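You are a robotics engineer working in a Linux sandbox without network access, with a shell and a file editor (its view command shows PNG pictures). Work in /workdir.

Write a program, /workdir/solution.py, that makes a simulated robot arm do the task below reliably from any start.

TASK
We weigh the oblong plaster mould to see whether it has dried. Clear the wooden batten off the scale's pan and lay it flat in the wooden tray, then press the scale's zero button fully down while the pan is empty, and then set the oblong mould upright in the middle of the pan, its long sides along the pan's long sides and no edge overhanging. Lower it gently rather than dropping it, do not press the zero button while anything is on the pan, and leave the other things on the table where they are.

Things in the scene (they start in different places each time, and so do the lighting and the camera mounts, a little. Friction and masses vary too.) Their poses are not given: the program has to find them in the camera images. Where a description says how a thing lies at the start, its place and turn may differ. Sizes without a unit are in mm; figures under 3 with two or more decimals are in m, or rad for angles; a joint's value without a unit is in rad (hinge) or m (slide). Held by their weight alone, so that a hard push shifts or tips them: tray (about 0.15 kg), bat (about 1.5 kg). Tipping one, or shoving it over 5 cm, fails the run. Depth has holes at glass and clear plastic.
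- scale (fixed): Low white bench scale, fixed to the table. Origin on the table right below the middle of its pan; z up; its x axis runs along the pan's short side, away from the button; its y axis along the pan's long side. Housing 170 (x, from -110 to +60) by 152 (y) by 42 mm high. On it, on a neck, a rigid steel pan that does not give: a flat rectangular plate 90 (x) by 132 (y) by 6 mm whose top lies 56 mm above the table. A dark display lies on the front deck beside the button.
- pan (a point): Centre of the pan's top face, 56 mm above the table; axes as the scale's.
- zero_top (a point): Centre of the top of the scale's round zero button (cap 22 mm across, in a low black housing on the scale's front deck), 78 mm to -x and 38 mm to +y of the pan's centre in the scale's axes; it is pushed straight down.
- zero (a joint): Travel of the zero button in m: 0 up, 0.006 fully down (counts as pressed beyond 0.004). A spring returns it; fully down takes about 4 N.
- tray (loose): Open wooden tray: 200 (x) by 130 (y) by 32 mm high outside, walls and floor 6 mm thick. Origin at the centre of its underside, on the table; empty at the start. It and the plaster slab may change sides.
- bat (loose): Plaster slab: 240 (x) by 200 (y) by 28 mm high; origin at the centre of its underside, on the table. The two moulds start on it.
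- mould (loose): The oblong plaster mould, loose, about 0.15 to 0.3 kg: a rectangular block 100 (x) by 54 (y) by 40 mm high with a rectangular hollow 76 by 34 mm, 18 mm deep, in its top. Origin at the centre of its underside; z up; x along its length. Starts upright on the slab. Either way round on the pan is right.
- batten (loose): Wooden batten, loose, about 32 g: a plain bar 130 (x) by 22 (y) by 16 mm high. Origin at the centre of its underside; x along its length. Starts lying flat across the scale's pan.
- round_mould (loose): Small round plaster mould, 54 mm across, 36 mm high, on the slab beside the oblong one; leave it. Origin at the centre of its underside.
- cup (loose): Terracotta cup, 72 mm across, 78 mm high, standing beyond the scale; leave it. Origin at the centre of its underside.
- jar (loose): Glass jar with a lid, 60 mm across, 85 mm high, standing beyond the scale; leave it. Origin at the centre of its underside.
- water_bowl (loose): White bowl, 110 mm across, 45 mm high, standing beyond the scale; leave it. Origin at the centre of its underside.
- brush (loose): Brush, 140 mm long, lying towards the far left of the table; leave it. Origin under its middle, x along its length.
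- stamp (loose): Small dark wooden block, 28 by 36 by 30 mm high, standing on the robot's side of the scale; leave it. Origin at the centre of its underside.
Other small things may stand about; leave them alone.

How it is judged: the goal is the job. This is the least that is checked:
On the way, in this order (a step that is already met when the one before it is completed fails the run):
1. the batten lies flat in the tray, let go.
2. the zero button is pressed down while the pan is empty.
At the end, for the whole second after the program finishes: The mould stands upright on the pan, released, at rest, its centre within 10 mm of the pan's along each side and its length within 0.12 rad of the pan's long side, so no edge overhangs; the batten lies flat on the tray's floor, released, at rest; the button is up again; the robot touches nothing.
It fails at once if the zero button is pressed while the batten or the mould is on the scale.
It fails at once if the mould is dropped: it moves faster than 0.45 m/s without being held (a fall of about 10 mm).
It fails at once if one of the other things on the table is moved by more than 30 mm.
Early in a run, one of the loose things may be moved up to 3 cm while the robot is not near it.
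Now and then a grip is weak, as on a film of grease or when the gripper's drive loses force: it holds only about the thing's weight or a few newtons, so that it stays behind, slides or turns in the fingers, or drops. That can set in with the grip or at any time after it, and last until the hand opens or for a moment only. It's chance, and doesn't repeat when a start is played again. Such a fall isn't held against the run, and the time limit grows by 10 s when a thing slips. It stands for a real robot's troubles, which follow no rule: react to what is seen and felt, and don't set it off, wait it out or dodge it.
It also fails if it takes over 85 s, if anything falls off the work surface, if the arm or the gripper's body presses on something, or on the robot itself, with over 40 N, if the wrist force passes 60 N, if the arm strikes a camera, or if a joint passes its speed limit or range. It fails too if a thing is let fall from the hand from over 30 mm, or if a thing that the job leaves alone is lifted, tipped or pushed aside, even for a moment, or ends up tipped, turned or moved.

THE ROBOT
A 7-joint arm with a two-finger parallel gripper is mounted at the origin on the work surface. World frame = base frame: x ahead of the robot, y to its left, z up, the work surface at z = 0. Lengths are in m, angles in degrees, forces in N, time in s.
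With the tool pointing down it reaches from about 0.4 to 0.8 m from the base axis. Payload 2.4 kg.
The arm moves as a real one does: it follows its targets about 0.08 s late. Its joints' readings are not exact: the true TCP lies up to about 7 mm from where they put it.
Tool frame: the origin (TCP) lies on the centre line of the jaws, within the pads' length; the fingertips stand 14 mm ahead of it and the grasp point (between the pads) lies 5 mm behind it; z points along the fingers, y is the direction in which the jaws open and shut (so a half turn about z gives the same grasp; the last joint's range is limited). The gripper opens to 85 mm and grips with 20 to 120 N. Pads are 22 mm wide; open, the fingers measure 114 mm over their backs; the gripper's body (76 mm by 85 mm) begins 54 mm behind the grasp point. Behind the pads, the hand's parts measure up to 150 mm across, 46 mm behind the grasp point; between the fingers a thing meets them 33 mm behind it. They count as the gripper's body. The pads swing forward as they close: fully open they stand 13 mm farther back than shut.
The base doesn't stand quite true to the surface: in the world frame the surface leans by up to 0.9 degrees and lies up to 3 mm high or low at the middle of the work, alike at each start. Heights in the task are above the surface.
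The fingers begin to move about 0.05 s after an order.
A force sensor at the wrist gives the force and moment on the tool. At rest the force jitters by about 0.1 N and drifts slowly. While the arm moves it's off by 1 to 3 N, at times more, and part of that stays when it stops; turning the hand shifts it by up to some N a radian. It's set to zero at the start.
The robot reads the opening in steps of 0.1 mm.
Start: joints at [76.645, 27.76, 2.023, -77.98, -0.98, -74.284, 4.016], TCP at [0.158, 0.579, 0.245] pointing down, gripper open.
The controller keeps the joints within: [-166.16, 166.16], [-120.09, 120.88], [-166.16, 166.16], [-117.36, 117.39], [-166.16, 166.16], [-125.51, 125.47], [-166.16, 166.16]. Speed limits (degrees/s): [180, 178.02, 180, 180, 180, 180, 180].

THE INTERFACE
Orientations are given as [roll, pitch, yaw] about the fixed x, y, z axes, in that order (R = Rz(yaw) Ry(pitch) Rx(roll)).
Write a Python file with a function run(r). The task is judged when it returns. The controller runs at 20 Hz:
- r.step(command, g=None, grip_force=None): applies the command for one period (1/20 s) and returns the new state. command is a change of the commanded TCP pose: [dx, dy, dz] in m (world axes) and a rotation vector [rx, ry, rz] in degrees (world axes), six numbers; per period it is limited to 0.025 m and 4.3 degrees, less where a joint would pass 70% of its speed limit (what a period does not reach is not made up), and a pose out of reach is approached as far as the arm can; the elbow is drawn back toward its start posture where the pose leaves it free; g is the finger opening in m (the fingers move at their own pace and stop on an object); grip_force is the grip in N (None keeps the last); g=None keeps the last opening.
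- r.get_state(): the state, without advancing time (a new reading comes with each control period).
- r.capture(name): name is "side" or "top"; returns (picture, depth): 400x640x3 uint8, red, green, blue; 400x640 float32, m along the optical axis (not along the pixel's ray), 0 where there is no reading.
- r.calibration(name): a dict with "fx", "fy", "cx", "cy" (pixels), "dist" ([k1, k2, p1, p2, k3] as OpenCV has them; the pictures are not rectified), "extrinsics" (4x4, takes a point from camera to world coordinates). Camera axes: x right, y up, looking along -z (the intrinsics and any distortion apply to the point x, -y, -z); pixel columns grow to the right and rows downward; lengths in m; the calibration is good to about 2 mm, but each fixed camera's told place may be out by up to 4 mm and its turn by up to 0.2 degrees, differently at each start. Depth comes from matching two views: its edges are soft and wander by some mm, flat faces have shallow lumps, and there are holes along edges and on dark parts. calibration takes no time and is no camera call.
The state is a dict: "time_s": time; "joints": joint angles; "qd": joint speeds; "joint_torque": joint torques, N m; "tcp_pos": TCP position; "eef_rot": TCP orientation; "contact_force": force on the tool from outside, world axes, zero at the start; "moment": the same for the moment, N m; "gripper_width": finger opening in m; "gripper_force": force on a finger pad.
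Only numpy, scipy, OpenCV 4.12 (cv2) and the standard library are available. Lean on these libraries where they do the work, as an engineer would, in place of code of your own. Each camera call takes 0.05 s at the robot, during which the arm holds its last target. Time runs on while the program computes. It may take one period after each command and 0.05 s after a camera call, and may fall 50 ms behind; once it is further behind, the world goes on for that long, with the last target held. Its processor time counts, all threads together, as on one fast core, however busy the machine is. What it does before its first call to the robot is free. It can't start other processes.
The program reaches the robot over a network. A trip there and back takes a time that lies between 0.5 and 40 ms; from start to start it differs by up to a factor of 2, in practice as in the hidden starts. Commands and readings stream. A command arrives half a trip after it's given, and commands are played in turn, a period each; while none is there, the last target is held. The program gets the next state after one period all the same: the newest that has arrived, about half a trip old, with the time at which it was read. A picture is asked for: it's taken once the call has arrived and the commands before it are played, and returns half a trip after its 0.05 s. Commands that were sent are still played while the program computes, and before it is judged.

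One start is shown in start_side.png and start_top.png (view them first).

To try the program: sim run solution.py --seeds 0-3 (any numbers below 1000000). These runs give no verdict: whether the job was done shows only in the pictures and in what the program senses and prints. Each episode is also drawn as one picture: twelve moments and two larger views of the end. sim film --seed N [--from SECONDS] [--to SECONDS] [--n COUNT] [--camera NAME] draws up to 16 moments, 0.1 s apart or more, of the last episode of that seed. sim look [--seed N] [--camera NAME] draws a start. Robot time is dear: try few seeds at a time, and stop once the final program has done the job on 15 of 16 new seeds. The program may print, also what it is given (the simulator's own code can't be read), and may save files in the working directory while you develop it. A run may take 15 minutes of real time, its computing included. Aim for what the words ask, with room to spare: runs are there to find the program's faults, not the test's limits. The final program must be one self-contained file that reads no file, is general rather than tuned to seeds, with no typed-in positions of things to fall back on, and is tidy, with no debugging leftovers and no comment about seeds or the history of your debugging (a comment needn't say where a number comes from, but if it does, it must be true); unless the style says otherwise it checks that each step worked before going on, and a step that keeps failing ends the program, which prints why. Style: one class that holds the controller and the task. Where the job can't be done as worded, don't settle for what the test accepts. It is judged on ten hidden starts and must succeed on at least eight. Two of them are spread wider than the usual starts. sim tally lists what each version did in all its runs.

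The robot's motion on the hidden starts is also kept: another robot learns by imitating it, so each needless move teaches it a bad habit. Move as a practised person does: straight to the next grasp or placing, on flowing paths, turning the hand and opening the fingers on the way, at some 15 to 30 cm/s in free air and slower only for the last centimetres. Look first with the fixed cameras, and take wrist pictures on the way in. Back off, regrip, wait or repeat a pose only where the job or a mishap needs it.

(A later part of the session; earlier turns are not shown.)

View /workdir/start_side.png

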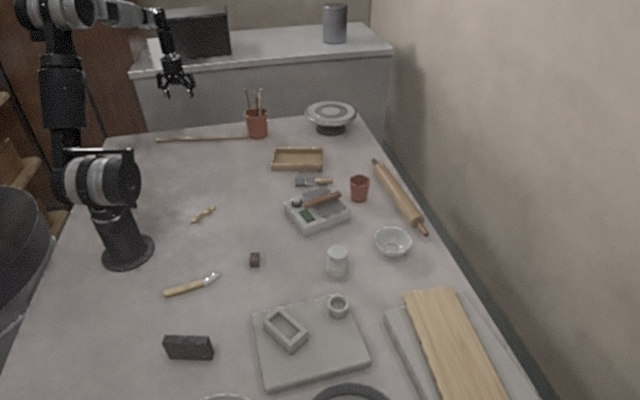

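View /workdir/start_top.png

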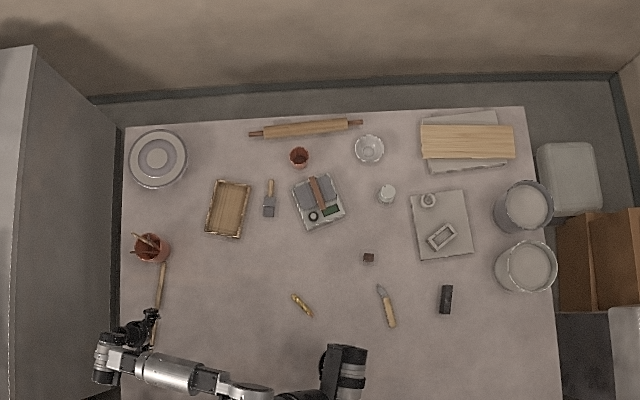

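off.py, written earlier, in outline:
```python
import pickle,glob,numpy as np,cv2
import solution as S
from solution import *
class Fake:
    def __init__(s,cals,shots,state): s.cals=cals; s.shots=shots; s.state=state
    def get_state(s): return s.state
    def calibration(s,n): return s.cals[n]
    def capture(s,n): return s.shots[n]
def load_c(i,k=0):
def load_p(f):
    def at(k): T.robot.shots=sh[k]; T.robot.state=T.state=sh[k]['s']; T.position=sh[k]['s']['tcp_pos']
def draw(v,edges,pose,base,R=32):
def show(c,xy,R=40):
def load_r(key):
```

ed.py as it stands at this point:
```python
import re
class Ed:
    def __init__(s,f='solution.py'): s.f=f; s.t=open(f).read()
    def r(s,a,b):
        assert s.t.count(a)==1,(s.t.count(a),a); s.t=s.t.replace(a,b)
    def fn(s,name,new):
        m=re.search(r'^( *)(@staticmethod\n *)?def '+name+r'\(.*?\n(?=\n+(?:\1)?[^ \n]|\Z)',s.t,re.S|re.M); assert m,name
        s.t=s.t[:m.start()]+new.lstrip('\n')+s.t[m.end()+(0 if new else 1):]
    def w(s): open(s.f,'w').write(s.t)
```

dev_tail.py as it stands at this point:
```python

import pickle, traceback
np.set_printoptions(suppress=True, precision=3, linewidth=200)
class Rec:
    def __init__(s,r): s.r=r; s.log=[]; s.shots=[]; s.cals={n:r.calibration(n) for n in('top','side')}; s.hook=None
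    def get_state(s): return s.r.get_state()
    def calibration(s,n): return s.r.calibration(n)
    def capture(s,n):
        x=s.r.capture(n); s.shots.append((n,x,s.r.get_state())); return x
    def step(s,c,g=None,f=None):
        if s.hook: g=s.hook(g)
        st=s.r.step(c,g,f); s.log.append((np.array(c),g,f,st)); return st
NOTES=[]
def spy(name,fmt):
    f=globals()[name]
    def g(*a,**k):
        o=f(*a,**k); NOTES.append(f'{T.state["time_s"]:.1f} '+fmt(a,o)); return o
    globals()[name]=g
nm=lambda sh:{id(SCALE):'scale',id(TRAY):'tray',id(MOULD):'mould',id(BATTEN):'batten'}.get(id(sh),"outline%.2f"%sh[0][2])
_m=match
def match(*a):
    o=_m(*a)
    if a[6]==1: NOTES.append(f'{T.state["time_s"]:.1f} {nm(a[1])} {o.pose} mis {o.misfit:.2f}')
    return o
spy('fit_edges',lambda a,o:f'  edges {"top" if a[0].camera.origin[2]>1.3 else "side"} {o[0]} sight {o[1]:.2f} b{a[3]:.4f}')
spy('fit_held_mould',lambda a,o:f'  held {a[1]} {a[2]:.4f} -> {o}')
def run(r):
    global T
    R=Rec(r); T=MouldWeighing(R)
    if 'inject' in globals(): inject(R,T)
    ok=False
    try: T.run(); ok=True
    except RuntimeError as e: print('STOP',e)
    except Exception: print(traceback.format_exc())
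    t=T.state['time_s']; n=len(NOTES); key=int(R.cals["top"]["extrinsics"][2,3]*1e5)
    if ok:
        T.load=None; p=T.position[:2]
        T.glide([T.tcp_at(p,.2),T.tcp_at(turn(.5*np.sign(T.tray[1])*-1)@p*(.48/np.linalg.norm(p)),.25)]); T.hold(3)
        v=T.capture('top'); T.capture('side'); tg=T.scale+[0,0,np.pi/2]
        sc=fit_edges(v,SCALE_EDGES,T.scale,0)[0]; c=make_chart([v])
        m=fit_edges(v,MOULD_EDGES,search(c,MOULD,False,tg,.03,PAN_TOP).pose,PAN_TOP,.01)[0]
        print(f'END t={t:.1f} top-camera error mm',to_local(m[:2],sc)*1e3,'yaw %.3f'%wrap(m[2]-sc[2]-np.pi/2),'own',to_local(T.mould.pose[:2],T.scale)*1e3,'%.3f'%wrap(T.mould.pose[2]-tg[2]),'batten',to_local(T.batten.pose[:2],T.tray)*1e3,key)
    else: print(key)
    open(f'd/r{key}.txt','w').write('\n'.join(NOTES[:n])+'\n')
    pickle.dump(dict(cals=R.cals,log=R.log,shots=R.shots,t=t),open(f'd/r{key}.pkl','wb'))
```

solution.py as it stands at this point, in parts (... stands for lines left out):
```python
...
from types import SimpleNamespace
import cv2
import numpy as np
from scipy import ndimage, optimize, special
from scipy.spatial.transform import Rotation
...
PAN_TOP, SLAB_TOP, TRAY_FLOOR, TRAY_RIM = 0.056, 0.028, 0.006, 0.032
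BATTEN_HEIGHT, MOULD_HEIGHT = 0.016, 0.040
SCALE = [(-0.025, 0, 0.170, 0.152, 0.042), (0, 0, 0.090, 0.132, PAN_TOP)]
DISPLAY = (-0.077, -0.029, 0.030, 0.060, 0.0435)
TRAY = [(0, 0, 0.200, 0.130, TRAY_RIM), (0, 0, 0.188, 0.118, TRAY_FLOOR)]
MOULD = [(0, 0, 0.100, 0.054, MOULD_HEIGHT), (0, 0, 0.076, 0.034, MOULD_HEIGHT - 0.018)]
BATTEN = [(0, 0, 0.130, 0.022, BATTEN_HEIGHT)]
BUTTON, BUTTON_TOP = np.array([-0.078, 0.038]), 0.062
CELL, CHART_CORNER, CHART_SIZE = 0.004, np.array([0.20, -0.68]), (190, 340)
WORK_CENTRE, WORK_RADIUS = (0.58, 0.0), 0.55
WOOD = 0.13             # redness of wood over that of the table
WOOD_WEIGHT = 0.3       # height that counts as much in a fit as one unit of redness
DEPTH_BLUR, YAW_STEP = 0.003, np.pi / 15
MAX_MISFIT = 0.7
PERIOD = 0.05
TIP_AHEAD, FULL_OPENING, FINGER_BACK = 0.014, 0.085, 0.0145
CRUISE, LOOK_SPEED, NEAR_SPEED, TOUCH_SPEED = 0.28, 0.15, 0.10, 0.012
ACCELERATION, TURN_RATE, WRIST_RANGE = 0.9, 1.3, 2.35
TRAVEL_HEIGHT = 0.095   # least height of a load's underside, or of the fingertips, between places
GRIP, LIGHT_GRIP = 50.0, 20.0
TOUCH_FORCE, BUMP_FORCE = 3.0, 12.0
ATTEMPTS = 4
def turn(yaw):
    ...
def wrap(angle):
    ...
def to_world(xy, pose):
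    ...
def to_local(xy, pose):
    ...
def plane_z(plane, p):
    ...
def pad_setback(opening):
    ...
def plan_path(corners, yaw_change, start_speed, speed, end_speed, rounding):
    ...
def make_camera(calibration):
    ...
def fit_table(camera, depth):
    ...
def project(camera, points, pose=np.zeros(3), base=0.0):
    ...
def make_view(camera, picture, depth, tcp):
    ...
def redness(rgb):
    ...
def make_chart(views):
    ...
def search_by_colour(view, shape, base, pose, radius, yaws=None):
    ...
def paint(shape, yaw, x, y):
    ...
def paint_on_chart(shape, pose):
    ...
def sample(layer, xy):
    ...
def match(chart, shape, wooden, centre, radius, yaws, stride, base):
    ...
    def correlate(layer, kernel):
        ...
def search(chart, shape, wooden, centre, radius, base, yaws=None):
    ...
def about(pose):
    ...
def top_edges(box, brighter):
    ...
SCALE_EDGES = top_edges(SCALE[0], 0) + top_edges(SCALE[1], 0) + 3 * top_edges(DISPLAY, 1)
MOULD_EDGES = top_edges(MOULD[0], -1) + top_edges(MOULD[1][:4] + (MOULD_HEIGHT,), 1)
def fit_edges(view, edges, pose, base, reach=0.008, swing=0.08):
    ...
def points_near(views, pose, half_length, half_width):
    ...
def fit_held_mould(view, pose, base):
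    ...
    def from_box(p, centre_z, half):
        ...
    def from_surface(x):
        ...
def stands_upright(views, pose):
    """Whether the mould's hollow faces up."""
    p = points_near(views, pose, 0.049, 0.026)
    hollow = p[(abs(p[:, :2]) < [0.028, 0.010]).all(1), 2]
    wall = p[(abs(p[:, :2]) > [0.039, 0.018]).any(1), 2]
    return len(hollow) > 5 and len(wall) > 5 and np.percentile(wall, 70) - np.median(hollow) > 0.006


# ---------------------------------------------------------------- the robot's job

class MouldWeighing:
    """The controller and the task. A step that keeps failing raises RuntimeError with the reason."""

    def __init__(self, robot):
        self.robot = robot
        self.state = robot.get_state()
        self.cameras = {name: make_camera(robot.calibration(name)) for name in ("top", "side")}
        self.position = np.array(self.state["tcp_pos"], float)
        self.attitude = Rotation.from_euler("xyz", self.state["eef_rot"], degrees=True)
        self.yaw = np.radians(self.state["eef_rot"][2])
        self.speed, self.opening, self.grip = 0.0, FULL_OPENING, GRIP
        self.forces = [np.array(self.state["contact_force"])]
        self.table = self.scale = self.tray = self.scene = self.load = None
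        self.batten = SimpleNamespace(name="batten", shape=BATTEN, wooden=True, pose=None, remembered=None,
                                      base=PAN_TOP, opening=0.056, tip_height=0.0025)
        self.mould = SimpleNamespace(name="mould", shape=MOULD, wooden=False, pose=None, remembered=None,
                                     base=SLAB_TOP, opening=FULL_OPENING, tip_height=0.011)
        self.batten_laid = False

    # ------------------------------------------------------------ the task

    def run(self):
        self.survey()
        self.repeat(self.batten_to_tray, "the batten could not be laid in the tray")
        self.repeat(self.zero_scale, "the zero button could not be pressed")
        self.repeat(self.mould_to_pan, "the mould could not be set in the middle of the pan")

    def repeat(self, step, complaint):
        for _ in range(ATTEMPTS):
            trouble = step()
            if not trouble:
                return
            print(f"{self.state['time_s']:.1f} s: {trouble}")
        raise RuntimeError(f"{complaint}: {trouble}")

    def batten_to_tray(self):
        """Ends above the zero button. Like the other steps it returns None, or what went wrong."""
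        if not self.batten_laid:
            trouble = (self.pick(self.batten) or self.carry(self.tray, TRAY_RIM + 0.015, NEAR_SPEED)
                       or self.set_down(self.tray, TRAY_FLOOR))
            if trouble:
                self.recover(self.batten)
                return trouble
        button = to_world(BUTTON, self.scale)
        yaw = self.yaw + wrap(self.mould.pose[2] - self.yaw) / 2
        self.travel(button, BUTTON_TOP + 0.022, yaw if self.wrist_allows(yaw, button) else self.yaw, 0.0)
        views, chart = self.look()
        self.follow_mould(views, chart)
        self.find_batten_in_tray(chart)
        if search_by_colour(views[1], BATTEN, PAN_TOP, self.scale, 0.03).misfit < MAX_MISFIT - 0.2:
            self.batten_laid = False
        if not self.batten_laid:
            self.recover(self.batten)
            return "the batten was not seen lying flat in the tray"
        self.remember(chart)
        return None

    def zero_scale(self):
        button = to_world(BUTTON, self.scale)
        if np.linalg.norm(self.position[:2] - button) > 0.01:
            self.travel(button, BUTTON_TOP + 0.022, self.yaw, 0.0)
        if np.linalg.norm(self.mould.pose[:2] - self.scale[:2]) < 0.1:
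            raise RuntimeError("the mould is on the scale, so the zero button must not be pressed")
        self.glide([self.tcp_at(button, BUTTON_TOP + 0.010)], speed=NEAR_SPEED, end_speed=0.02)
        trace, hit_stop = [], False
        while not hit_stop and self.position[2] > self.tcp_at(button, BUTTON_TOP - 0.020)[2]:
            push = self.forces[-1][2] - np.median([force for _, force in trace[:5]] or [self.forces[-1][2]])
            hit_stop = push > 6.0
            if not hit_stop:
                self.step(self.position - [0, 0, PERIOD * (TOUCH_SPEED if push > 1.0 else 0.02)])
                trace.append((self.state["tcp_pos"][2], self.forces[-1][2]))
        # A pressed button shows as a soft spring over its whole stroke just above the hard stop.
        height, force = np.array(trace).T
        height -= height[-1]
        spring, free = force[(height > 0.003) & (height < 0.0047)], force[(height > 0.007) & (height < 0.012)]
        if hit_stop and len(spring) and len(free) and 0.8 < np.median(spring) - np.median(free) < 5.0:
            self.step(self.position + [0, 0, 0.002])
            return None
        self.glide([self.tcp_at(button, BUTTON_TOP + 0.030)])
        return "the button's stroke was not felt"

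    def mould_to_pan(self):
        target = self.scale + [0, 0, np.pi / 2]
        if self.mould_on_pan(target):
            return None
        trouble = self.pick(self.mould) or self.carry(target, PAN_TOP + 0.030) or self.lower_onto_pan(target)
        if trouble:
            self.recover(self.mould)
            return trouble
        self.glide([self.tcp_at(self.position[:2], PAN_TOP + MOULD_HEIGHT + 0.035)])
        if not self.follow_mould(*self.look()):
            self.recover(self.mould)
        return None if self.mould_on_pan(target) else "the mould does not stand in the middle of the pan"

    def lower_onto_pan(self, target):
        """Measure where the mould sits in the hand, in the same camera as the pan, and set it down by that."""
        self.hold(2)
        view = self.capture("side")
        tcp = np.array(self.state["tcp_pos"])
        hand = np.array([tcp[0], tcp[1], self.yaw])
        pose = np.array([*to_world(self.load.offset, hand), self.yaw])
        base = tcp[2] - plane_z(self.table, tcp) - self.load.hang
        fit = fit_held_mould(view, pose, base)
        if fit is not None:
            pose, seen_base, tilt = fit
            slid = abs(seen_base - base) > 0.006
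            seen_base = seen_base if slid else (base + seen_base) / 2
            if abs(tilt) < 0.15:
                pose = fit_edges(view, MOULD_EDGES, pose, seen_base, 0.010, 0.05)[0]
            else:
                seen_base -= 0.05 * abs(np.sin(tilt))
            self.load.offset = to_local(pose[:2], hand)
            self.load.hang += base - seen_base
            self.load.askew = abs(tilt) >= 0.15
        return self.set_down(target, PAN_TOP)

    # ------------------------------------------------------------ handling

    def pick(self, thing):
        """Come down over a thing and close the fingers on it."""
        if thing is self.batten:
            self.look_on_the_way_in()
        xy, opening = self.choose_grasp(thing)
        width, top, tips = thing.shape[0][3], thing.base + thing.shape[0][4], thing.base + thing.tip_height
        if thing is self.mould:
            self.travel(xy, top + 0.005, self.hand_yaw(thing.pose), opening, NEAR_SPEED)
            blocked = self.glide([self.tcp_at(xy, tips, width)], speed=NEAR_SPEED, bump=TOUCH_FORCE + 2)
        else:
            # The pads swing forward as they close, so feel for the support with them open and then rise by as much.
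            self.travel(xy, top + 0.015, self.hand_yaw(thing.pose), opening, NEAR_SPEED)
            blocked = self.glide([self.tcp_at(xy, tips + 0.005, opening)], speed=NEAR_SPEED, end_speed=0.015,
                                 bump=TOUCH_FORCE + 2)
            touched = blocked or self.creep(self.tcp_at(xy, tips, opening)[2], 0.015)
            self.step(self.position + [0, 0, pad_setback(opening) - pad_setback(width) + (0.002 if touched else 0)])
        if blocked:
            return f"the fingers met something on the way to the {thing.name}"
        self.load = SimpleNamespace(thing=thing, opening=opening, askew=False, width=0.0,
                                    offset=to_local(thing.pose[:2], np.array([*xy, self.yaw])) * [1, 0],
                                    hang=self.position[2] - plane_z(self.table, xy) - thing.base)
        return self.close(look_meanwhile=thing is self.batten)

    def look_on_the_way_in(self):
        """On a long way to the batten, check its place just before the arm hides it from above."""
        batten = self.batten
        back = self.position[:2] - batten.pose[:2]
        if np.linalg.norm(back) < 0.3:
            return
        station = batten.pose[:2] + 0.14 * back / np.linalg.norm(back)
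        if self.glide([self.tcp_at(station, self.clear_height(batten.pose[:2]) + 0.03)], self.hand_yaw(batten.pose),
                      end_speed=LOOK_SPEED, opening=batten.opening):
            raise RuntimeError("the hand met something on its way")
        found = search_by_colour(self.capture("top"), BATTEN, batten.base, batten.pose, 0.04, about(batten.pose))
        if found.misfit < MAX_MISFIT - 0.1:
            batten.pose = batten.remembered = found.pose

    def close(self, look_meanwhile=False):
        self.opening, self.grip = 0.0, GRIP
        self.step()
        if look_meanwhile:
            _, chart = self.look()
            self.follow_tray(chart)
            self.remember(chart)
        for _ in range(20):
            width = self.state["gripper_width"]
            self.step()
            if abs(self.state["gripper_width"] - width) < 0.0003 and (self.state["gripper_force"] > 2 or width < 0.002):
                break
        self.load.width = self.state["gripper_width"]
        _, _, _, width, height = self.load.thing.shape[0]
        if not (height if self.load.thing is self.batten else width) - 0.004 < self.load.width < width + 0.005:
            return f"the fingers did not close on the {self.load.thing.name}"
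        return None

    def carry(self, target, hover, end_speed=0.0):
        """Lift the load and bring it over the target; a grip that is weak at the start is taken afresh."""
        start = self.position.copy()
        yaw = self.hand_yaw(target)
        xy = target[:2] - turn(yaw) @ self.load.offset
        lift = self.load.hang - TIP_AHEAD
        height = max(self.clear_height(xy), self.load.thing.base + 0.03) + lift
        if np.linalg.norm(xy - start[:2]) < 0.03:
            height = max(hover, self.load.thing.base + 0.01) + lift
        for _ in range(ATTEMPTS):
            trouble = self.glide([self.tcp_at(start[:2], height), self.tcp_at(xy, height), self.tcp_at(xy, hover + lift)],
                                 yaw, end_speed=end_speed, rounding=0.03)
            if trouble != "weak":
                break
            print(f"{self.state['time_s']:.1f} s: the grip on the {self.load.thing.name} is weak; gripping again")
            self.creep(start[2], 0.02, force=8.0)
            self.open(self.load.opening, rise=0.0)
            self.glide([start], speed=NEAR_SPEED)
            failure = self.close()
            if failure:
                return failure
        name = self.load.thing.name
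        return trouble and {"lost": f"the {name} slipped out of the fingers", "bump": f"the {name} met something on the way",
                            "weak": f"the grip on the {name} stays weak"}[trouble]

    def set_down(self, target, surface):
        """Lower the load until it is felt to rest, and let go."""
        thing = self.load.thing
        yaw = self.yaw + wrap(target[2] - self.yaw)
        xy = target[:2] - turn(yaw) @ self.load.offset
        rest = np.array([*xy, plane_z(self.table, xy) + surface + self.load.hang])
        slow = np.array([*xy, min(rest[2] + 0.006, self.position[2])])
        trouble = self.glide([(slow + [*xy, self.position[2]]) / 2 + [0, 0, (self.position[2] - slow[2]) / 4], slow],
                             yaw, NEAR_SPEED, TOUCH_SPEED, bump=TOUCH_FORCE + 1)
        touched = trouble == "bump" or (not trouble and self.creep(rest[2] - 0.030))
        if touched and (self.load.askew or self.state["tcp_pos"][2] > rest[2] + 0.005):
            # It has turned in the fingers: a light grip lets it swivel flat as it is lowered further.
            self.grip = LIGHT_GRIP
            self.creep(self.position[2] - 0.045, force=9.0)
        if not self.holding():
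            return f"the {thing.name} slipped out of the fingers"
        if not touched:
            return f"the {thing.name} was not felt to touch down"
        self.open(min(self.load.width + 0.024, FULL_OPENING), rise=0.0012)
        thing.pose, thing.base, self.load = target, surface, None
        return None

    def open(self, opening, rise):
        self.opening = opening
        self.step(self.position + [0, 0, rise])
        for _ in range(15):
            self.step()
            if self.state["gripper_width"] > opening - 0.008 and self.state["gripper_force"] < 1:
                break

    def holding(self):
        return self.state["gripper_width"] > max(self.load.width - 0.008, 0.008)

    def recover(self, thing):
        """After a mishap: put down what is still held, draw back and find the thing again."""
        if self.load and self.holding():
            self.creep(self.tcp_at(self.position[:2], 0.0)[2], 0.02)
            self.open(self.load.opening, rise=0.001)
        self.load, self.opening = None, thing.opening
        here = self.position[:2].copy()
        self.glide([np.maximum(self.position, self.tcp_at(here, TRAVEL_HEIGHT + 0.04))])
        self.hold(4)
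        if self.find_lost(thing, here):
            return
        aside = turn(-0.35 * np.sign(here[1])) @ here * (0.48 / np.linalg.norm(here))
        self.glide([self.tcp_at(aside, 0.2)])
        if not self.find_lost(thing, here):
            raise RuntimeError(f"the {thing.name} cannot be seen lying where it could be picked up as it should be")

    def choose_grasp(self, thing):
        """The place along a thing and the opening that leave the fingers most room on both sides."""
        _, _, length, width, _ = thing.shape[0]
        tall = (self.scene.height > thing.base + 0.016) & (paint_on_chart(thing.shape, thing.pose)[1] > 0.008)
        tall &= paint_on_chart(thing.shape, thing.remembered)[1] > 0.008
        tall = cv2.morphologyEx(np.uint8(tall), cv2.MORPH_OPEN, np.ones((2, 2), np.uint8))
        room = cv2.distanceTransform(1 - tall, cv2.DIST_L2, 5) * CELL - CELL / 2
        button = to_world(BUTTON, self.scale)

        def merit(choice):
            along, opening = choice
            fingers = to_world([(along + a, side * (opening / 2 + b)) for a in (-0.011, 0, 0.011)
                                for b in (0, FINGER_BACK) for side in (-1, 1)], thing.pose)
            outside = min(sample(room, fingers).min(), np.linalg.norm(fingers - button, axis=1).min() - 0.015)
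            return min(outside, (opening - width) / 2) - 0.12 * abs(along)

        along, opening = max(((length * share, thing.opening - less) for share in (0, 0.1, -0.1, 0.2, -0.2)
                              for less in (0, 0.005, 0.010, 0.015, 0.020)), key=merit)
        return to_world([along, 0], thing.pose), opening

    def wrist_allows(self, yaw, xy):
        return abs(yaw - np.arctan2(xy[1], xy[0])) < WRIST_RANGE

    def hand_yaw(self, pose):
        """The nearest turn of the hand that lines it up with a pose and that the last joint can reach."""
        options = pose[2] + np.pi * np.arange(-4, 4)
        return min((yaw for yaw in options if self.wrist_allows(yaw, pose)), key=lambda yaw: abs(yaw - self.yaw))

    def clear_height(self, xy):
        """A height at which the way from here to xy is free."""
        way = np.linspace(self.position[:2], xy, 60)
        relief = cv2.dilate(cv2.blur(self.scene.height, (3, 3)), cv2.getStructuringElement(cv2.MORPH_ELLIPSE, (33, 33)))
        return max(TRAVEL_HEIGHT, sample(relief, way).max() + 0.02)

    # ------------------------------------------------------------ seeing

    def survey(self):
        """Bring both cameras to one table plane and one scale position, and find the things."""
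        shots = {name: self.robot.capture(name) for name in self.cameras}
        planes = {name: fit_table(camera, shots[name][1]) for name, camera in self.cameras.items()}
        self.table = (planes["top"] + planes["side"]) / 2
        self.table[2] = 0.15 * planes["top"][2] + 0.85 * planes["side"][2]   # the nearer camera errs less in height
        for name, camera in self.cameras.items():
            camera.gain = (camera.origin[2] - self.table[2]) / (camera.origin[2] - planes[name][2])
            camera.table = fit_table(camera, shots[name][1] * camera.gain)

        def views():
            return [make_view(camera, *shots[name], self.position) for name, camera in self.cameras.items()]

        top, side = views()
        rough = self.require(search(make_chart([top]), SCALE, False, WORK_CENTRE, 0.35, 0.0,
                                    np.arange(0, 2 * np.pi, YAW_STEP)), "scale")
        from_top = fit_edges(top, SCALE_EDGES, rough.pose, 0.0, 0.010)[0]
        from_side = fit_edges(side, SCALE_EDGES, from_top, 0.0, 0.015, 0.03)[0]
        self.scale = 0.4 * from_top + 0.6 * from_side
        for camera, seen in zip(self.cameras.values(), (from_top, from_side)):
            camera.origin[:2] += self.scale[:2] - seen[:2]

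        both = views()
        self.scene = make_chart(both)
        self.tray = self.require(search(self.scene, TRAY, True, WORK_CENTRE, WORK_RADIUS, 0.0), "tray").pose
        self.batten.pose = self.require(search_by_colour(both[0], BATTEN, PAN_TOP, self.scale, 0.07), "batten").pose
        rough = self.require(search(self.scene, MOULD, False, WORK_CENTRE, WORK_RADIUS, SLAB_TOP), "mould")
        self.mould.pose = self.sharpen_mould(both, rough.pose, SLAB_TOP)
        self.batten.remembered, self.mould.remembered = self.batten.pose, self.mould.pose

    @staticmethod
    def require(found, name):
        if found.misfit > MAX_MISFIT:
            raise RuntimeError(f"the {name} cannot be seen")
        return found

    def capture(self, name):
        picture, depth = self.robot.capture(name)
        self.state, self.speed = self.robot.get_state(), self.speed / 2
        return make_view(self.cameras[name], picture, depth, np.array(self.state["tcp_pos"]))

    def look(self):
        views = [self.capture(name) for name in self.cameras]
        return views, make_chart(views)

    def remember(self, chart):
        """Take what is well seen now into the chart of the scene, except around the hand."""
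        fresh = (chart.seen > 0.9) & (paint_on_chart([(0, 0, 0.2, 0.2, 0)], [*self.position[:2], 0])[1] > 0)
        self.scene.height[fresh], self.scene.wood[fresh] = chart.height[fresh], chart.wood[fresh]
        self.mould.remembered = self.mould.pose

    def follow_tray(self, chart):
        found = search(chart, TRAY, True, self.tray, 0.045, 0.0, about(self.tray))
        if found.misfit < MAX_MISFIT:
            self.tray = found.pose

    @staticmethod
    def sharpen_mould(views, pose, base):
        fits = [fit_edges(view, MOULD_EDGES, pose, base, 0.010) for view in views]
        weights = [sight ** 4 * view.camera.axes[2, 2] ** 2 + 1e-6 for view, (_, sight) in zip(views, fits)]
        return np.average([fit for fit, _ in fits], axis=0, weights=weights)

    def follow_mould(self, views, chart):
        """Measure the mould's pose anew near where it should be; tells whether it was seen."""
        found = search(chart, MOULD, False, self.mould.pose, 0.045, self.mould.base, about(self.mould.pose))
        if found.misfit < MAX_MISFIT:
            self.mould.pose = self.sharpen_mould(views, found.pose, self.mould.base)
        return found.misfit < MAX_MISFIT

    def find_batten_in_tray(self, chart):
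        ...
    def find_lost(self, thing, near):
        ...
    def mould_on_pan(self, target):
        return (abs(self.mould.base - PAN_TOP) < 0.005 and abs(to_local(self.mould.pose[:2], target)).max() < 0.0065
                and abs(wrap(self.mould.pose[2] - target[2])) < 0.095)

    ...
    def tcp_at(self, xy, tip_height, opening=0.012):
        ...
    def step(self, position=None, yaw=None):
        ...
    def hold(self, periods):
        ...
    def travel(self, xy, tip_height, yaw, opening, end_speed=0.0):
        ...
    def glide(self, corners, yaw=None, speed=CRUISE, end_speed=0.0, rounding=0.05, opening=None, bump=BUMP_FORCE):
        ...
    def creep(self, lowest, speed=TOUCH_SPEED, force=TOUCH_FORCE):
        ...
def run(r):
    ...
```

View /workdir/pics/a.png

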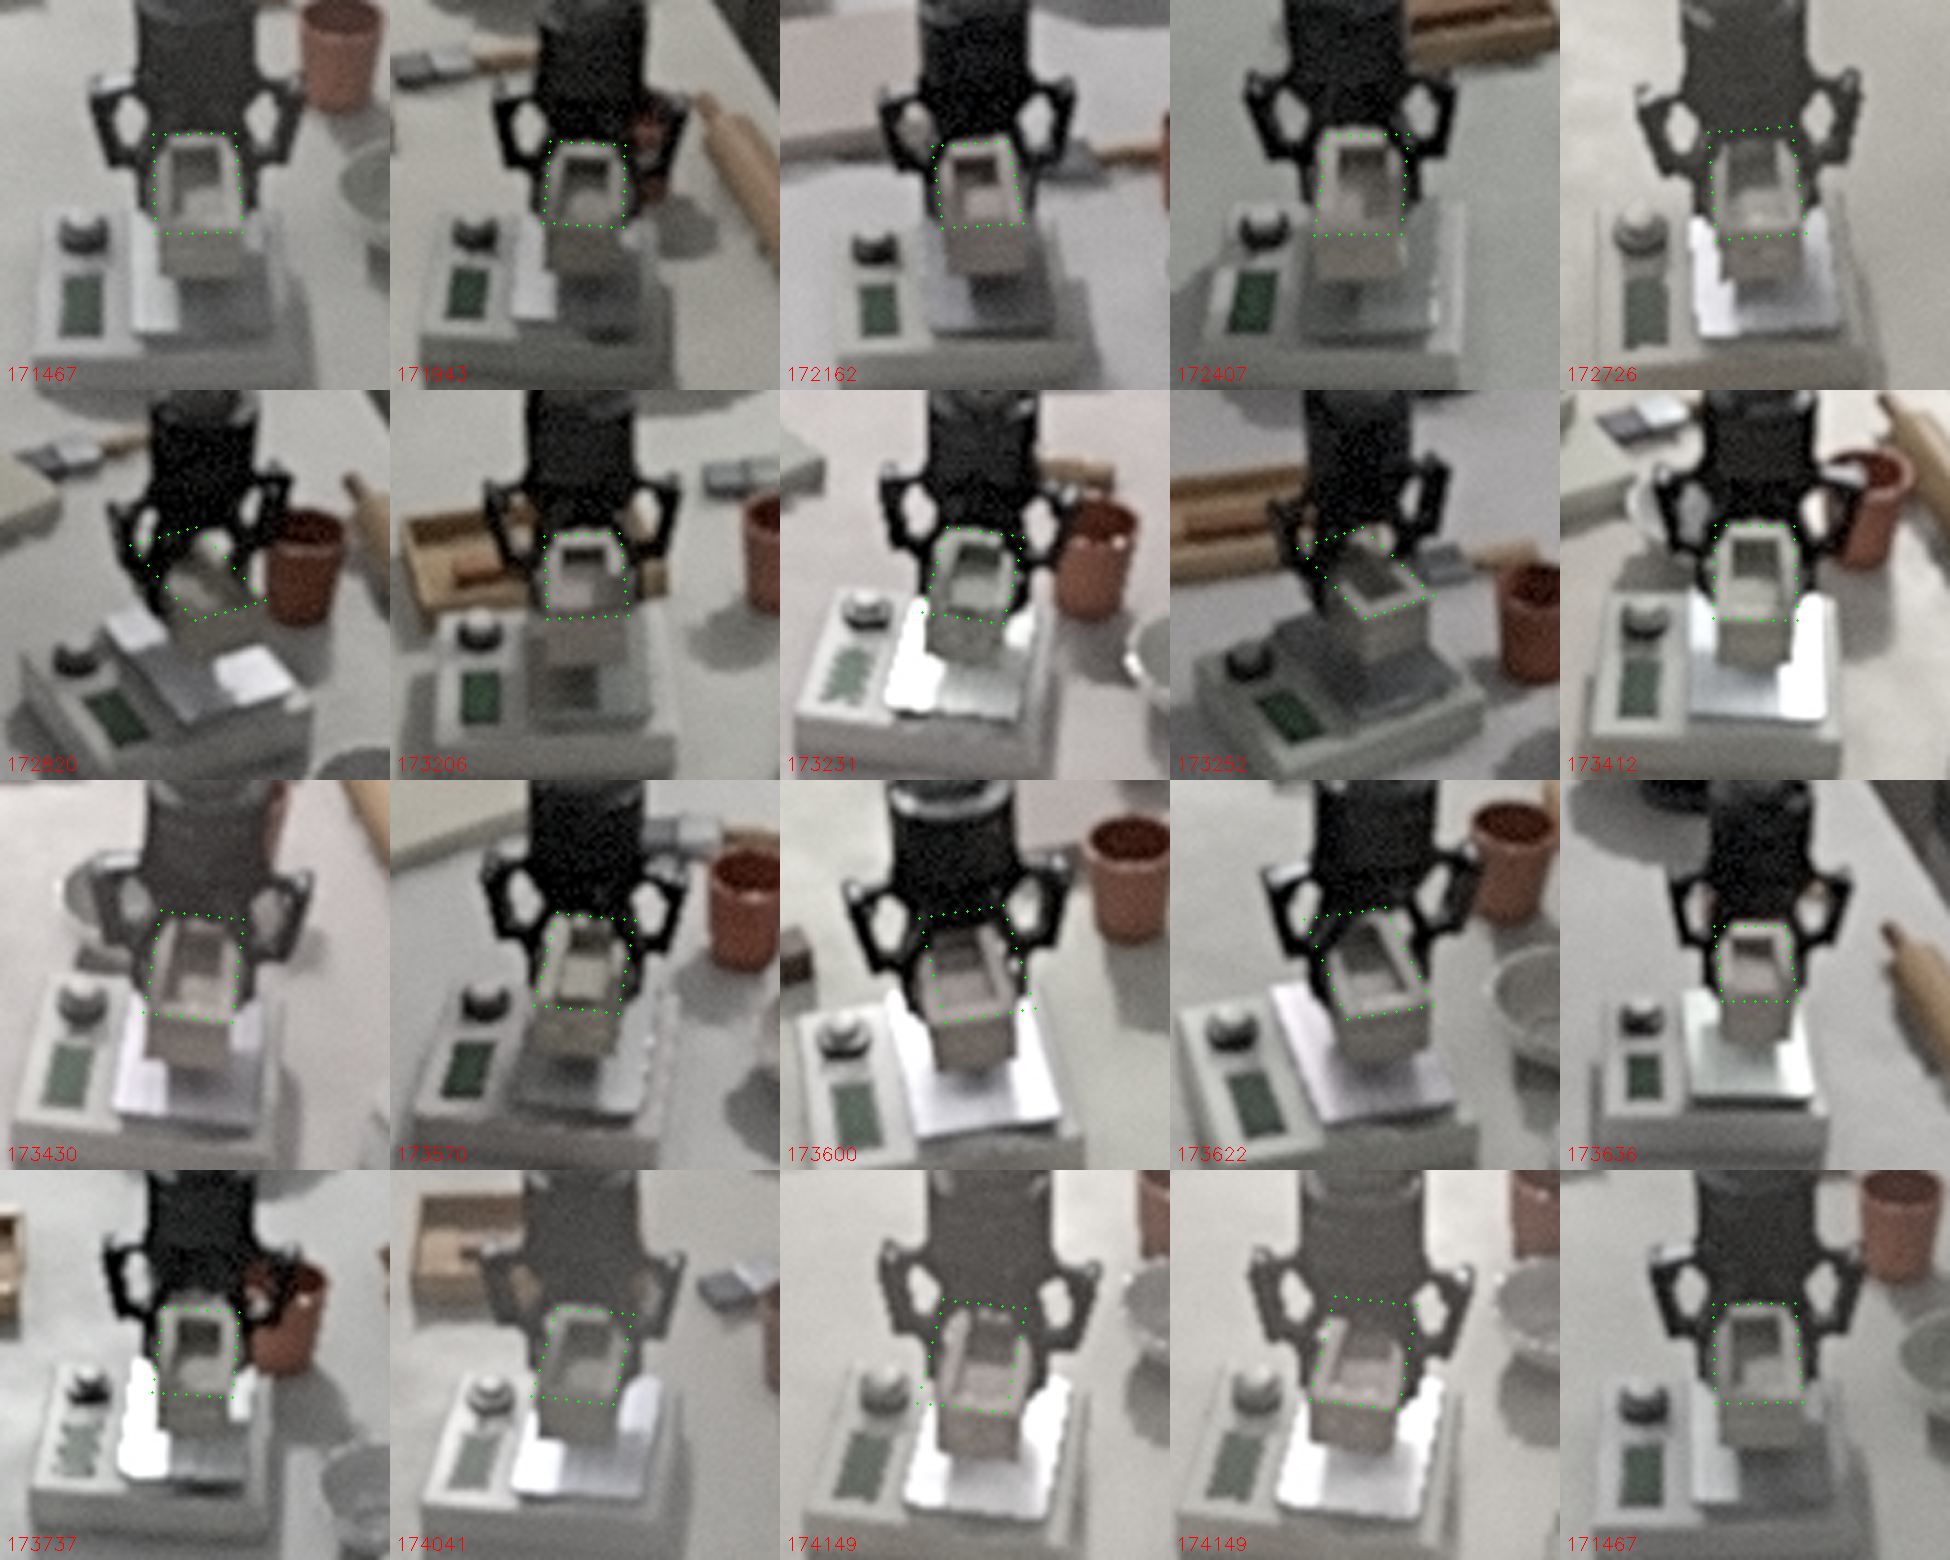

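```bash
cd /workdir; cat > t13.py <<'E'
from off import *
import copy,os
from scipy import optimize
def dfit(view,pose,base,floor,free):
    points = points_near([view], pose, 0.075, 0.042) - [0, 0, base]
    points = points[(points[:, 2] > floor + 0.010 - base) & (points[:, 2] < MOULD_HEIGHT + 0.012)]
    def from_box(p, centre_z, half):
        q = abs(p - [0, 0, centre_z]) - half
        return np.linalg.norm(np.maximum(q, 0), axis=1) + np.minimum(q.max(1), 0)
    def f(x):
        p = (points - [x[0], x[1], x[2]*free + 0.02])
        return np.maximum(from_box(p, 0, [0.050, 0.027, 0.020]), -from_box(p, 0.052, [0.038, 0.017, 0.050]))
    x=optimize.least_squares(f,[0,0,0],loss='cauchy',f_scale=.003,x_scale=.01).x
    return np.array([*to_world(x[:2],pose),pose[2]])
def axis(view,tcp):
    ray=tcp[:2]-view.camera.origin[:2]; side=np.array([ray[1],-ray[0]])/np.linalg.norm(ray)
    u=np.arange(-.056,.0561,.0005); z=tcp[2]-plane_z(view.camera.table,tcp)+np.linspace(.10,.13,10)
    P=np.array([[*(tcp[:2]+a*side),b] for b in z for a in u])
    px=np.float32(project(view.camera,P)[0]).reshape(len(z),len(u),2)
    g=ndimage.gaussian_filter1d(cv2.remap(view.picture,px,None,cv2.INTER_CUBIC).mean((0,2)),3,order=1)
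    l=u[np.argmin(g*(u<-.024))]; r=u[np.argmax(g*(u>.024))]
    return side,(l+r)/2,r-l
def edges(view,pose):
    c=to_local(view.camera.origin[:2],pose); E=[]
    for a,b,_ in MOULD_EDGES[:4]:
        n=(a+b)[:2]/2; facing=n@(c-n)/np.linalg.norm(n)/np.linalg.norm(c)>.3
        E.append((a,b,-1 if facing else 0))
    return E+MOULD_EDGES[4:]
R=[]
for f in sorted(glob.glob('d/r*.pkl')):
    key=f[3:-4]; T,at,d=load_r(key); sh=d['shots']; tg=T.scale+[0,0,np.pi/2]
    for k,(n,_,s) in enumerate(sh):
        if n=='side' and sh[k-1][0]=='side' and .05<s['gripper_width']<.056 and k+2<len(sh) and k<12:
            at(k); v=T.capture('side'); tcp=s['tcp_pos']; yaw=tg[2]; hand=np.array([*tcp[:2],yaw])
            rel=[l[3] for l in d['log'] if l[3]['time_s']>s['time_s'] and l[3]['gripper_width']>.056][0]['tcp_pos']; base=PAN_TOP+tcp[2]-rel[2]
            at(k+2); w=T.capture('side'); relp=np.array([*rel[:2],yaw])
            h=dfit(v,hand,base,PAN_TOP,0); a=dfit(w,relp,PAN_TOP,PAN_TOP,0)
            e=fit_edges(w,edges(w,a),a,PAN_TOP,.005,.0)[0]
            sd,off,wd=axis(v,tcp); sg=np.sign(np.sin(yaw))
            L=lambda p,q:to_local(p[:2],q)*1e3*sg
            o=L(e,relp); lat=(off*1e3-sd@turn(yaw)[:,0]*sg*o[0])/(sd@turn(yaw)[:,1]*sg)
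            r=[o,L(a,relp)-o,L(h,hand)-o,[lat-o[1],wd*1e3]]; R.append(np.ravel(r))
            print(key,*[np.round(x,1) for x in r])
print(np.mean(R,0).round(1),np.std(R,0).round(1),np.abs(R).max(0).round(1),sep='\n')
E
python3 t13.py
```

```text
171467 [-3.4  0.4] [ 2.2 -1.4] [ 3.4 -0.3] [-0.3 72. ]
171943 [ 0.2 -3.3] [0.  2.4] [-0.1 -3.8] [ 0.6 70.5]
172162 [-3.6  2.8] [ 3.7 -3.8] [ 2.3 -2.8] [-0.2 71.5]
172162 [-2.3  2.3] [ 2.4 -3.8] [2.7 0.6] [ 0.6 71.5]
172407 [-7.8  0.2] [1.2 4.3] [1.5 2.9] [ 2.9 70. ]
172726 [-1.2  1.2] [1.1 1.3] [2.4 2.6] [ 1.6 72.5]
172820 [-0.7  1.4] [ 0.9 -0.9] [ 0.3 -1.5] [-1.3 69.5]
172820 [-0.9  1. ] [3.4 0. ] [ 2.8 -1.8] [-0.1 69.5]
173206 [-5.3 -0.8] [2.5 0.7] [3.5 1.9] [ 1.7 70.5]
173206 [-0.1 -0.1] [ 1.4 -0.7] [0.8 0.1] [ 0.6 71. ]
173231 [-2.9 -6. ] [0.9 2.3] [2.  4.6] [ 2.3 70.5]
173231 [-0.5 -5.6] [2.9 3.8] [4.2 1.8] [ 2.5 71. ]
173252 [-4.3  0.5] [ 1.2 -1.7] [ 2.1 -2.6] [ 1.3 71. ]
173412 [-2.5  1.9] [ 3.7 -2.2] [ 1.7 -1.3] [-0.5 70.5]
173430 [-3.8  1. ] [0. 0.] [0.4 0.1] [-3.7 80. ]
173570 [-2.9 -0.6] [ 3.4 -0. ] [2.6 0.1] [ 1.  71.5]
173570 [-1.5 -0.7] [2.2 0. ] [3.3 0.4] [ 1.8 72.5]
173600 [-0.   2.7] [ 2.8 -1.4] [ 3.6 -1. ] [-2.  71.5]
173600 [-0.   3.2] [ 1.9 -2.1] [ 3.8 -2.9] [-3.  71.5]
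173622 [-4.1  1.2] [-1.  -2.9] [ 0.4 -4. ] [-1.5 71. ]
173636 [-2.  -5.2] [ 2.6 -0.8] [ 4.5 -1.1] [ 0.3 71. ]
173636 [ 0.2 -3.4] [-0.  -3.2] [ 0.9 -3.8] [-1.2 72. ]
173737 [-10.2  -8.9] [2.5 0.9] [6.1 1. ] [ 2.3 71. ]
174041 [-6.9  0.7] [4.6 1.5] [4.2 1.5] [ 0.9 75.5]
174149 [-4.1 -0.8] [0.9 1.4] [2.  1.7] [ 2.6 74.5]
174149 [ 7.1 -1.3] [-7.3  1.4] [-7.3  1.4] [ 4.5 74.5]
[-2.4 -0.6  1.5 -0.2  2.1 -0.2  0.5 71.8]
[3.2 3.  2.2 2.1 2.4 2.2 1.9 2.2]
[10.2  8.9  7.3  4.3  7.3  4.6  4.5 80. ]
```

```bash
cd /workdir; python3 - <<'E'
from ed import Ed
e=Ed()
e.fn("fit_held_mould",'''
def fit_mould_depth(view, pose, base, floor):
    """Pose, base height and tilt about its short axis of a mould of known turn, from the points above a floor."""
    points = points_near([view], pose, 0.075, 0.042)
    points = points[(points[:, 2] > floor + 0.010) & (points[:, 2] < base + MOULD_HEIGHT + 0.020)] - [0, 0, base]
    if len(points) < 60:
        return None

    def from_box(p, centre_z, half):
        q = abs(p - [0, 0, centre_z]) - half
        return np.linalg.norm(np.maximum(q, 0), axis=1) + np.minimum(q.max(1), 0)

    def from_surface(x):
        p = (points - x[:3] - [0, 0, MOULD_HEIGHT / 2]) @ Rotation.from_rotvec([0, x[3], 0]).as_matrix()
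        return np.maximum(from_box(p, 0, [0.050, 0.027, 0.020]), -from_box(p, 0.052, [0.038, 0.017, 0.050]))

    starts = np.array([(along, 0, rise, tilt) for along in (0, -0.01, 0.01) for rise in (0, -0.01, -0.02)
                       for tilt in (0, -0.3, 0.3)])
    start = min(starts, key=lambda x: np.minimum(abs(from_surface(x)), 0.008).mean())
    x = optimize.least_squares(from_surface, start + 1e-3, loss="cauchy", f_scale=0.003,
                               x_scale=[0.01, 0.01, 0.01, 0.2], max_nfev=20).x
    xy = to_world(x[:2], pose)
    away = (xy - view.camera.origin[:2]) / np.linalg.norm(xy - view.camera.origin[:2])
    xy -= 0.002 * away      # soft depth rounds off the near edges, so the block seems farther than it is
    return np.array([*xy, pose[2]]), base + x[2], x[3]


def hand_offset(view, tcp):
    """The level direction across the line of sight, and how far along it the gripper's body is seen from the TCP."""
    sight = tcp[:2] - view.camera.origin[:2]
    across = np.array([sight[1], -sight[0]]) / np.linalg.norm(sight)
    u = np.linspace(-0.056, 0.056, 225)
    heights = tcp[2] - plane_z(view.camera.table, tcp) + np.linspace(0.10, 0.13, 10)
    patch = [np.c_[tcp[:2] + u[:, None] * across, np.full(len(u), height)] for height in heights]
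    pixels = np.float32(project(view.camera, patch)[0]).reshape(len(heights), len(u), 2)
    slope = ndimage.gaussian_filter1d(cv2.remap(view.picture, pixels, None, cv2.INTER_CUBIC).mean((0, 2)), 3, order=1)
    left, right = u[np.argmin(slope * (u < -0.024))], u[np.argmax(slope * (u > 0.024))]
    return across, (left + right) / 2 if 0.067 < right - left < 0.078 else None


def sharpen_mould(views, pose, base):
    """The mould's pose from the top picture, or from the side camera where the arm hides it from above."""
    top, side = views
    from_top, in_sight = fit_edges(top, MOULD_EDGES, pose, base, 0.010)
    if in_sight > 0.8:
        return from_top
    by_depth = fit_mould_depth(side, pose, base, base)
    pose = by_depth[0] if by_depth else pose
    return (pose + fit_edges(side, MOULD_EDGES, pose, base, 0.004, 0.06)[0]) / 2
''')
i=e.t.index("    @staticmethod\n    def sharpen_mould"); j=e.t.index("    def follow_mould"); e.t=e.t[:i]+e.t[j:]
e.t=e.t.replace("self.sharpen_mould","sharpen_mould")
e.fn("lower_onto_pan",'''
    def lower_onto_pan(self, target):
        """Measure where the mould sits in the hand, in the same camera as the pan, and set it down by that."""
        self.hold(2)
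        view = self.capture("side")
        tcp = np.array(self.state["tcp_pos"])
        hand = np.array([tcp[0], tcp[1], self.yaw])
        base = tcp[2] - plane_z(self.table, tcp) - self.load.hang
        fit = fit_mould_depth(view, np.array([*to_world(self.load.offset, hand), self.yaw]), base, PAN_TOP)
        if fit:
            pose, seen_base, tilt = fit
            self.load.offset = to_local(pose[:2], hand)
            across, shift = hand_offset(view, tcp)
            if shift is not None:
                # The jaws centre the mould, so the hand's outline tells its place between them as well.
                lengthwise, sideways = across @ turn(self.yaw)
                miss = (shift - lengthwise * self.load.offset[0]) / sideways - self.load.offset[1]
                self.load.offset[1] += 0.6 * miss if abs(miss) < 0.008 else 0.0
            self.load.askew = abs(tilt) > 0.18
            self.load.hang += base - seen_base if abs(base - seen_base) > 0.004 else 0.0
            self.load.sag = 0.05 * abs(np.sin(tilt)) * self.load.askew
        return self.set_down(target, PAN_TOP)
''')
e.r("self.load.askew = abs(tilt) > 0.18\n            ","")
e.r("0.05 * abs(np.sin(tilt)) * self.load.askew","0.05 * abs(np.sin(tilt)) if abs(tilt) > 0.18 else 0.0")
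e.r("askew=False","sag=0.0")
e.r("min(rest[2] + 0.006,","min(rest[2] + self.load.sag + 0.006,")
e.r("(self.load.askew or self","(self.load.sag or self")
e.r(".max() < 0.0065",".max() < 0.007")
e.w()
E
sed -i 's/fit_held_mould/fit_mould_depth/' dev_tail.py
cat > t14.py <<'E'
from off import *
import time
R=[]
for f in sorted(glob.glob('d/r*.pkl')):
    key=f[3:-4]; T,at,d=load_r(key); sh=d['shots']; tg=T.scale+[0,0,np.pi/2]
    for k,(n,_,s) in enumerate(sh):
        if n=='side' and sh[k-1][0]=='side' and .05<s['gripper_width']<.056 and k+2<len(sh) and k<12:
            at(k); tcp=s['tcp_pos']; T.yaw=np.radians(s['eef_rot'][2])
            rel=[l[3] for l in d['log'] if l[3]['time_s']>s['time_s'] and l[3]['gripper_width']>.056][0]['tcp_pos']
            h=rel[2]-plane_z(T.table,rel)-PAN_TOP
            T.load=SimpleNamespace(offset=np.zeros(2),hang=h,sag=0); T.hold=lambda n:0; T.set_down=lambda *a:0; t=time.time(); T.lower_onto_pan(tg); t=time.time()-t
            p=to_world(T.load.offset,np.array([*rel[:2],T.yaw]))
            at(k+1,k+2); T.mould.pose,T.mould.base=tg,PAN_TOP; ok=T.follow_mould(*T.look())
            R.append([*to_local(p-T.mould.pose[:2]+tg[:2],tg)*1e3,100*wrap(T.mould.pose[2]-tg[2])]); print(key,ok,np.round(R[-1],1),T.load.sag,round(T.load.hang-h,4),round(t,3))
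print(np.mean(R,0).round(1),np.std(R,0).round(1),np.abs(R).max(0).round(1))
d=pickle.load(open('d/r171943.pkl','rb'))
for c,g,f,s in d['log']:
    if 4.3<s['time_s']<8.5: print('%.2f'%s['time_s'],g,(s['tcp_pos']*1e3).round(1),s['contact_force'].round(1),round(s['gripper_width']*1e3,1),round(s['gripper_force'],1))
E
python3 t14.py
```

```text
171467 True [1.2 0.6 0.6] 0.0 0.0 0.015
171943 True [-1.5 -2.2 -1.1] 0.0 0.0 0.022
172162 True [-1.8  0.6 -2.1] 0.0 0.0 0.016
172162 True [-0.3  2.7 -2.1] 0.0 0.0 0.017
172407 True [0.3 0.6 1.5] 0.0 0.0 0.018
172726 True [ 0.5  1.  -0.9] 0.0 0.0 0.02
172820 True [-0.9 -0.3 -1.5] 0.0 0.0 0.016
172820 True [ 0.4 -1.1 -1.7] 0.0 0.0 0.015
173206 True [ 1.2  1.9 -3.2] 0.0 0.0 0.015
173206 True [-0.2  1.1  0.8] 0.0 0.0 0.018
173231 True [ 0.  -0.3  3.9] 0.0 0.0 0.015
173231 True [ 1.5 -2.   6.8] 0.0 0.0 0.016
173252 True [ 0.5  0.7 -4. ] 0.0 0.0 0.016
173412 True [-1.   0.8  0.1] 0.0 0.0 0.016
173430 True [-0.5  0.3  0. ] 0.0 0.0 0.019
173570 True [-0.6  1.  -1.5] 0.0 0.0 0.017
173570 True [0.7 1.4 3.3] 0.0 0.0 0.015
173600 True [ 0.7 -0.7 -2.6] 0.0 0.0 0.018
173600 True [ 1.4 -1.8 -2. ] 0.0 0.0 0.017
173622 True [ 0.2 -0.4 -4.7] 0.0 0.0 0.019
173636 True [1.7 0.9 0. ] 0.0 0.0 0.019
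173636 True [-0.4  1.2 -0. ] 0.0 0.0 0.018
173737 True [ 3.6  0.7 -1.8] 0.0 0.0 0.016
174041 True [ 0.8 -0.4  3.2] 0.0 0.0 0.017
174149 True [0.2 1.4 0. ] 0.0 0.0 0.018
174149 True [-0.3  2.1  0.5] 0.0 0.0 0.02
[ 0.3  0.4 -0.3] [1.1 1.2 2.5] [3.6 2.7 6.8]
4.33 0.056 [700.   56.7  70.1] [-0.1 -0.2  0.1] 56.0 0.0
4.38 0.056 [700.1  56.6  69.4] [-0.1 -0.5  0.1] 56.0 0.0
4.43 0.056 [700.1  56.4  68.6] [-0.  -0.5  0.2] 56.0 0.0
4.48 0.056 [700.1  56.4  67.7] [ 0.  -0.6  0. ] 56.0 0.0
4.53 0.056 [700.   56.3  66.9] [ 0.  -0.4  0.1] 56.0 0.0
4.58 0.0 [699.8  56.3  67. ] [-0.3 -0.3 -0.8] 56.0 0.0
4.84 0.0 [700.2  56.4  71.7] [ 0.1 -0.1  0. ] 22.8 0.1
4.89 0.0 [700.3  56.2  72. ] [-0.5  0.6  1.5] 20.6 51.8
4.94 0.0 [700.4  56.1  72. ] [-1.3 -0.3  1.5] 20.6 51.8
4.99 0.0 [700.5  56.2  72. ] [-0.6 -0.8  2.7] 20.6 52.0
5.04 0.0 [700.6  56.3  72.1] [ 0.3 -0.2 -0.5] 20.6 51.6
5.09 0.0 [700.1  56.5  73.1] [ 0.1 -0.1 -0.8] 20.6 51.6
5.14 0.0 [699.2  56.4  75.6] [ 0.3  0.3 -1. ] 21.8 7.2
5.19 0.0 [698.1  56.2  80.4] [-0.3 -0.  -1.9] 21.9 2.5
5.24 0.0 [698.8  55.7  86.5] [-0.6 -0.8  0.3] 21.9 1.1
5.29 0.0 [700.2  55.4  89.7] [ 0.3 -0.9  1. ] 18.7 0.0
5.34 0.0 [700.4  55.4  89.9] [-0.2 -0.7  0. ] 10.7 0.0
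5.39 0.0 [700.8  55.6  89.2] [-0.1 -0.1  0.4] 2.6 0.0
5.44 0.0 [700.8  55.8  87.8] [-0.1  0.1  0.7] 0.1 0.0
5.49 0.0 [700.5  55.8  86.2] [-0.1  0.2  0.2] 0.0 0.0
5.54 0.0 [700.4  55.8  85.3] [-3.1  1.  16.7] 0.0 8.0
5.59 0.056 [700.5  55.8  85.2] [-5.8  1.4 25.4] 0.0 12.7
5.64 0.056 [700.7  55.6  85.3] [-5.3 -0.9 25.8] 2.3 12.9
5.69 0.056 [701.   54.4  85.5] [-5.3 -3.2 23. ] 9.5 11.3
5.74 0.056 [701.2  53.5  85.5] [-4.3 -3.7 21.3] 17.0 10.6
5.79 0.056 [701.4  53.   85.2] [-3.1 -4.2 18. ] 24.5 9.0
5.84 0.056 [701.4  52.9  84.8] [-2.1 -3.9 14.6] 32.0 7.3
5.89 0.056 [701.3  53.2  84.1] [-0.9 -3.   9.3] 39.5 4.7
5.94 0.056 [700.9  53.9  83.2] [-0.5 -1.2  2.9] 47.0 1.4
5.99 0.056 [700.3  54.9  82.2] [-0.3 -0.5 -0.1] 54.3 0.0
6.04 0.056 [699.9  55.5  81.6] [-0.4 -1.3  3.3] 56.0 2.0
6.09 0.056 [699.9  55.5  81.5] [-2.5 -0.8  9.7] 56.0 4.9
6.14 0.056 [700.3  55.6  81.4] [-4.1 -0.5 14.7] 56.1 7.2
6.19 0.056 [701.1  55.8  81.1] [-7.1  0.1 27.7] 56.1 13.9
6.24 0.0 [701.1  55.8  81.3] [-3.7 -1.2 15.7] 56.1 7.9
6.29 0.0 [701.2  56.   81.9] [0.5 0.5 6.8] 53.6 3.6
6.34 0.0 [701.9  56.9  83. ] [ 1.8  2.6 15. ] 46.6 7.4
6.39 0.0 [702.6  57.6  84. ] [ 2.   3.3 16.4] 39.1 8.3
6.44 0.0 [703.1  58.1  84.7] [ 2.5  3.4 19. ] 31.6 9.5
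6.49 0.0 [703.4  58.3  85.2] [ 2.6  3.3 19.4] 24.0 9.7
6.54 0.0 [703.6  58.3  85.5] [ 2.6  3.1 18.1] 16.5 9.0
6.59 0.0 [703.7  58.3  85.6] [ 2.5  3.  17.3] 9.0 8.6
6.64 0.0 [703.8  58.2  85.5] [ 1.8  2.  13.8] 1.7 7.0
6.69 0.0 [703.6  57.8  85.4] [ 1.1  2.5 19. ] 0.2 9.3
6.74 0.0 [703.5  57.6  85.4] [ 0.7  2.  16.6] 0.0 8.2
6.79 0.056 [703.5  57.6  85.4] [ 0.9  1.9 16.9] 0.0 8.4
6.84 0.056 [703.3  57.3  85.5] [-1.1 -1.5 14.2] 2.3 7.3
6.89 0.056 [702.   55.9  85.9] [-0.2 -1.5  2.5] 9.6 1.3
6.94 0.056 [700.6  55.8  87. ] [ 0.3 -0.4 -0.8] 17.1 0.0
6.99 0.056 [698.8  56.   90.2] [-0.5 -0.  -2.1] 24.5 0.0
7.04 0.056 [697.8  56.1  97.1] [ 0.   0.1 -1.8] 32.0 0.0
7.09 0.056 [698.1  56.1 107.3] [-1.  -0.3 -1.9] 39.5 0.0
7.14 0.056 [698.9  56.2 119.1] [ 0.2  0.3 -1. ] 47.0 0.0
7.19 0.056 [699.9  56.2 130.1] [0.4 0.2 1. ] 54.3 0.0
7.24 0.056 [700.5  56.2 138.8] [ 0.3 -0.2  0.5] 56.0 0.0
7.29 0.056 [700.8  56.2 144.7] [ 0.7 -0.9  0.2] 56.0 0.0
7.34 0.056 [700.8  56.2 147.7] [ 0.1 -0.7  0.8] 56.0 0.0
7.39 0.056 [700.6  56.2 148.5] [ 0.1 -0.7  0.5] 56.0 0.0
7.44 0.056 [700.5  56.1 148.4] [-0.1 -0.6 -0.1] 56.0 0.0
7.49 0.056 [700.5  56.1 148.4] [-0.  -0.6 -0.2] 56.0 0.0
7.81 0.056 [700.7  56.1 148.3] [-0.1 -0.5  0. ] 56.0 0.0
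7.86 0.056 [700.4  56.  148.1] [ 0.2 -0.5  0.6] 56.0 0.0
7.91 0.056 [700.2  56.  147.1] [-0.1 -0.3  0.5] 56.0 0.0
7.96 0.056 [700.3  56.3 144.8] [-0.  -0.   0.8] 56.0 0.0
8.01 0.056 [700.   56.6 140.1] [-0.1 -0.4  1.2] 56.0 0.0
8.06 0.056 [699.2  57.  132.9] [ 0.1 -1.2  0.5] 56.0 0.0
8.11 0.056 [698.   57.8 123.7] [-0.1 -0.1 -0.4] 56.0 0.0
8.16 0.056 [696.6  58.6 114. ] [ 0.4  0.6 -0.3] 56.0 0.0
8.21 0.056 [695.4  59.  105.4] [ 0.3 -0.  -1. ] 56.0 0.0
8.26 0.056 [695.  59.  99.] [-0.2 -0.5 -0.7] 56.0 0.0
8.31 0.056 [695.3  59.2  94.2] [ 0.1 -0.4 -0.5] 56.0 0.0
8.36 0.056 [696.   59.6  90.1] [ 0.1 -1.  -0.1] 56.0 0.0
8.41 0.056 [696.4  59.9  86.1] [ 0.1 -0.6  0.1] 56.0 0.0
8.46 0.056 [696.5  60.3  81.7] [-0.2 -0.9  0.2] 56.0 0.0
```

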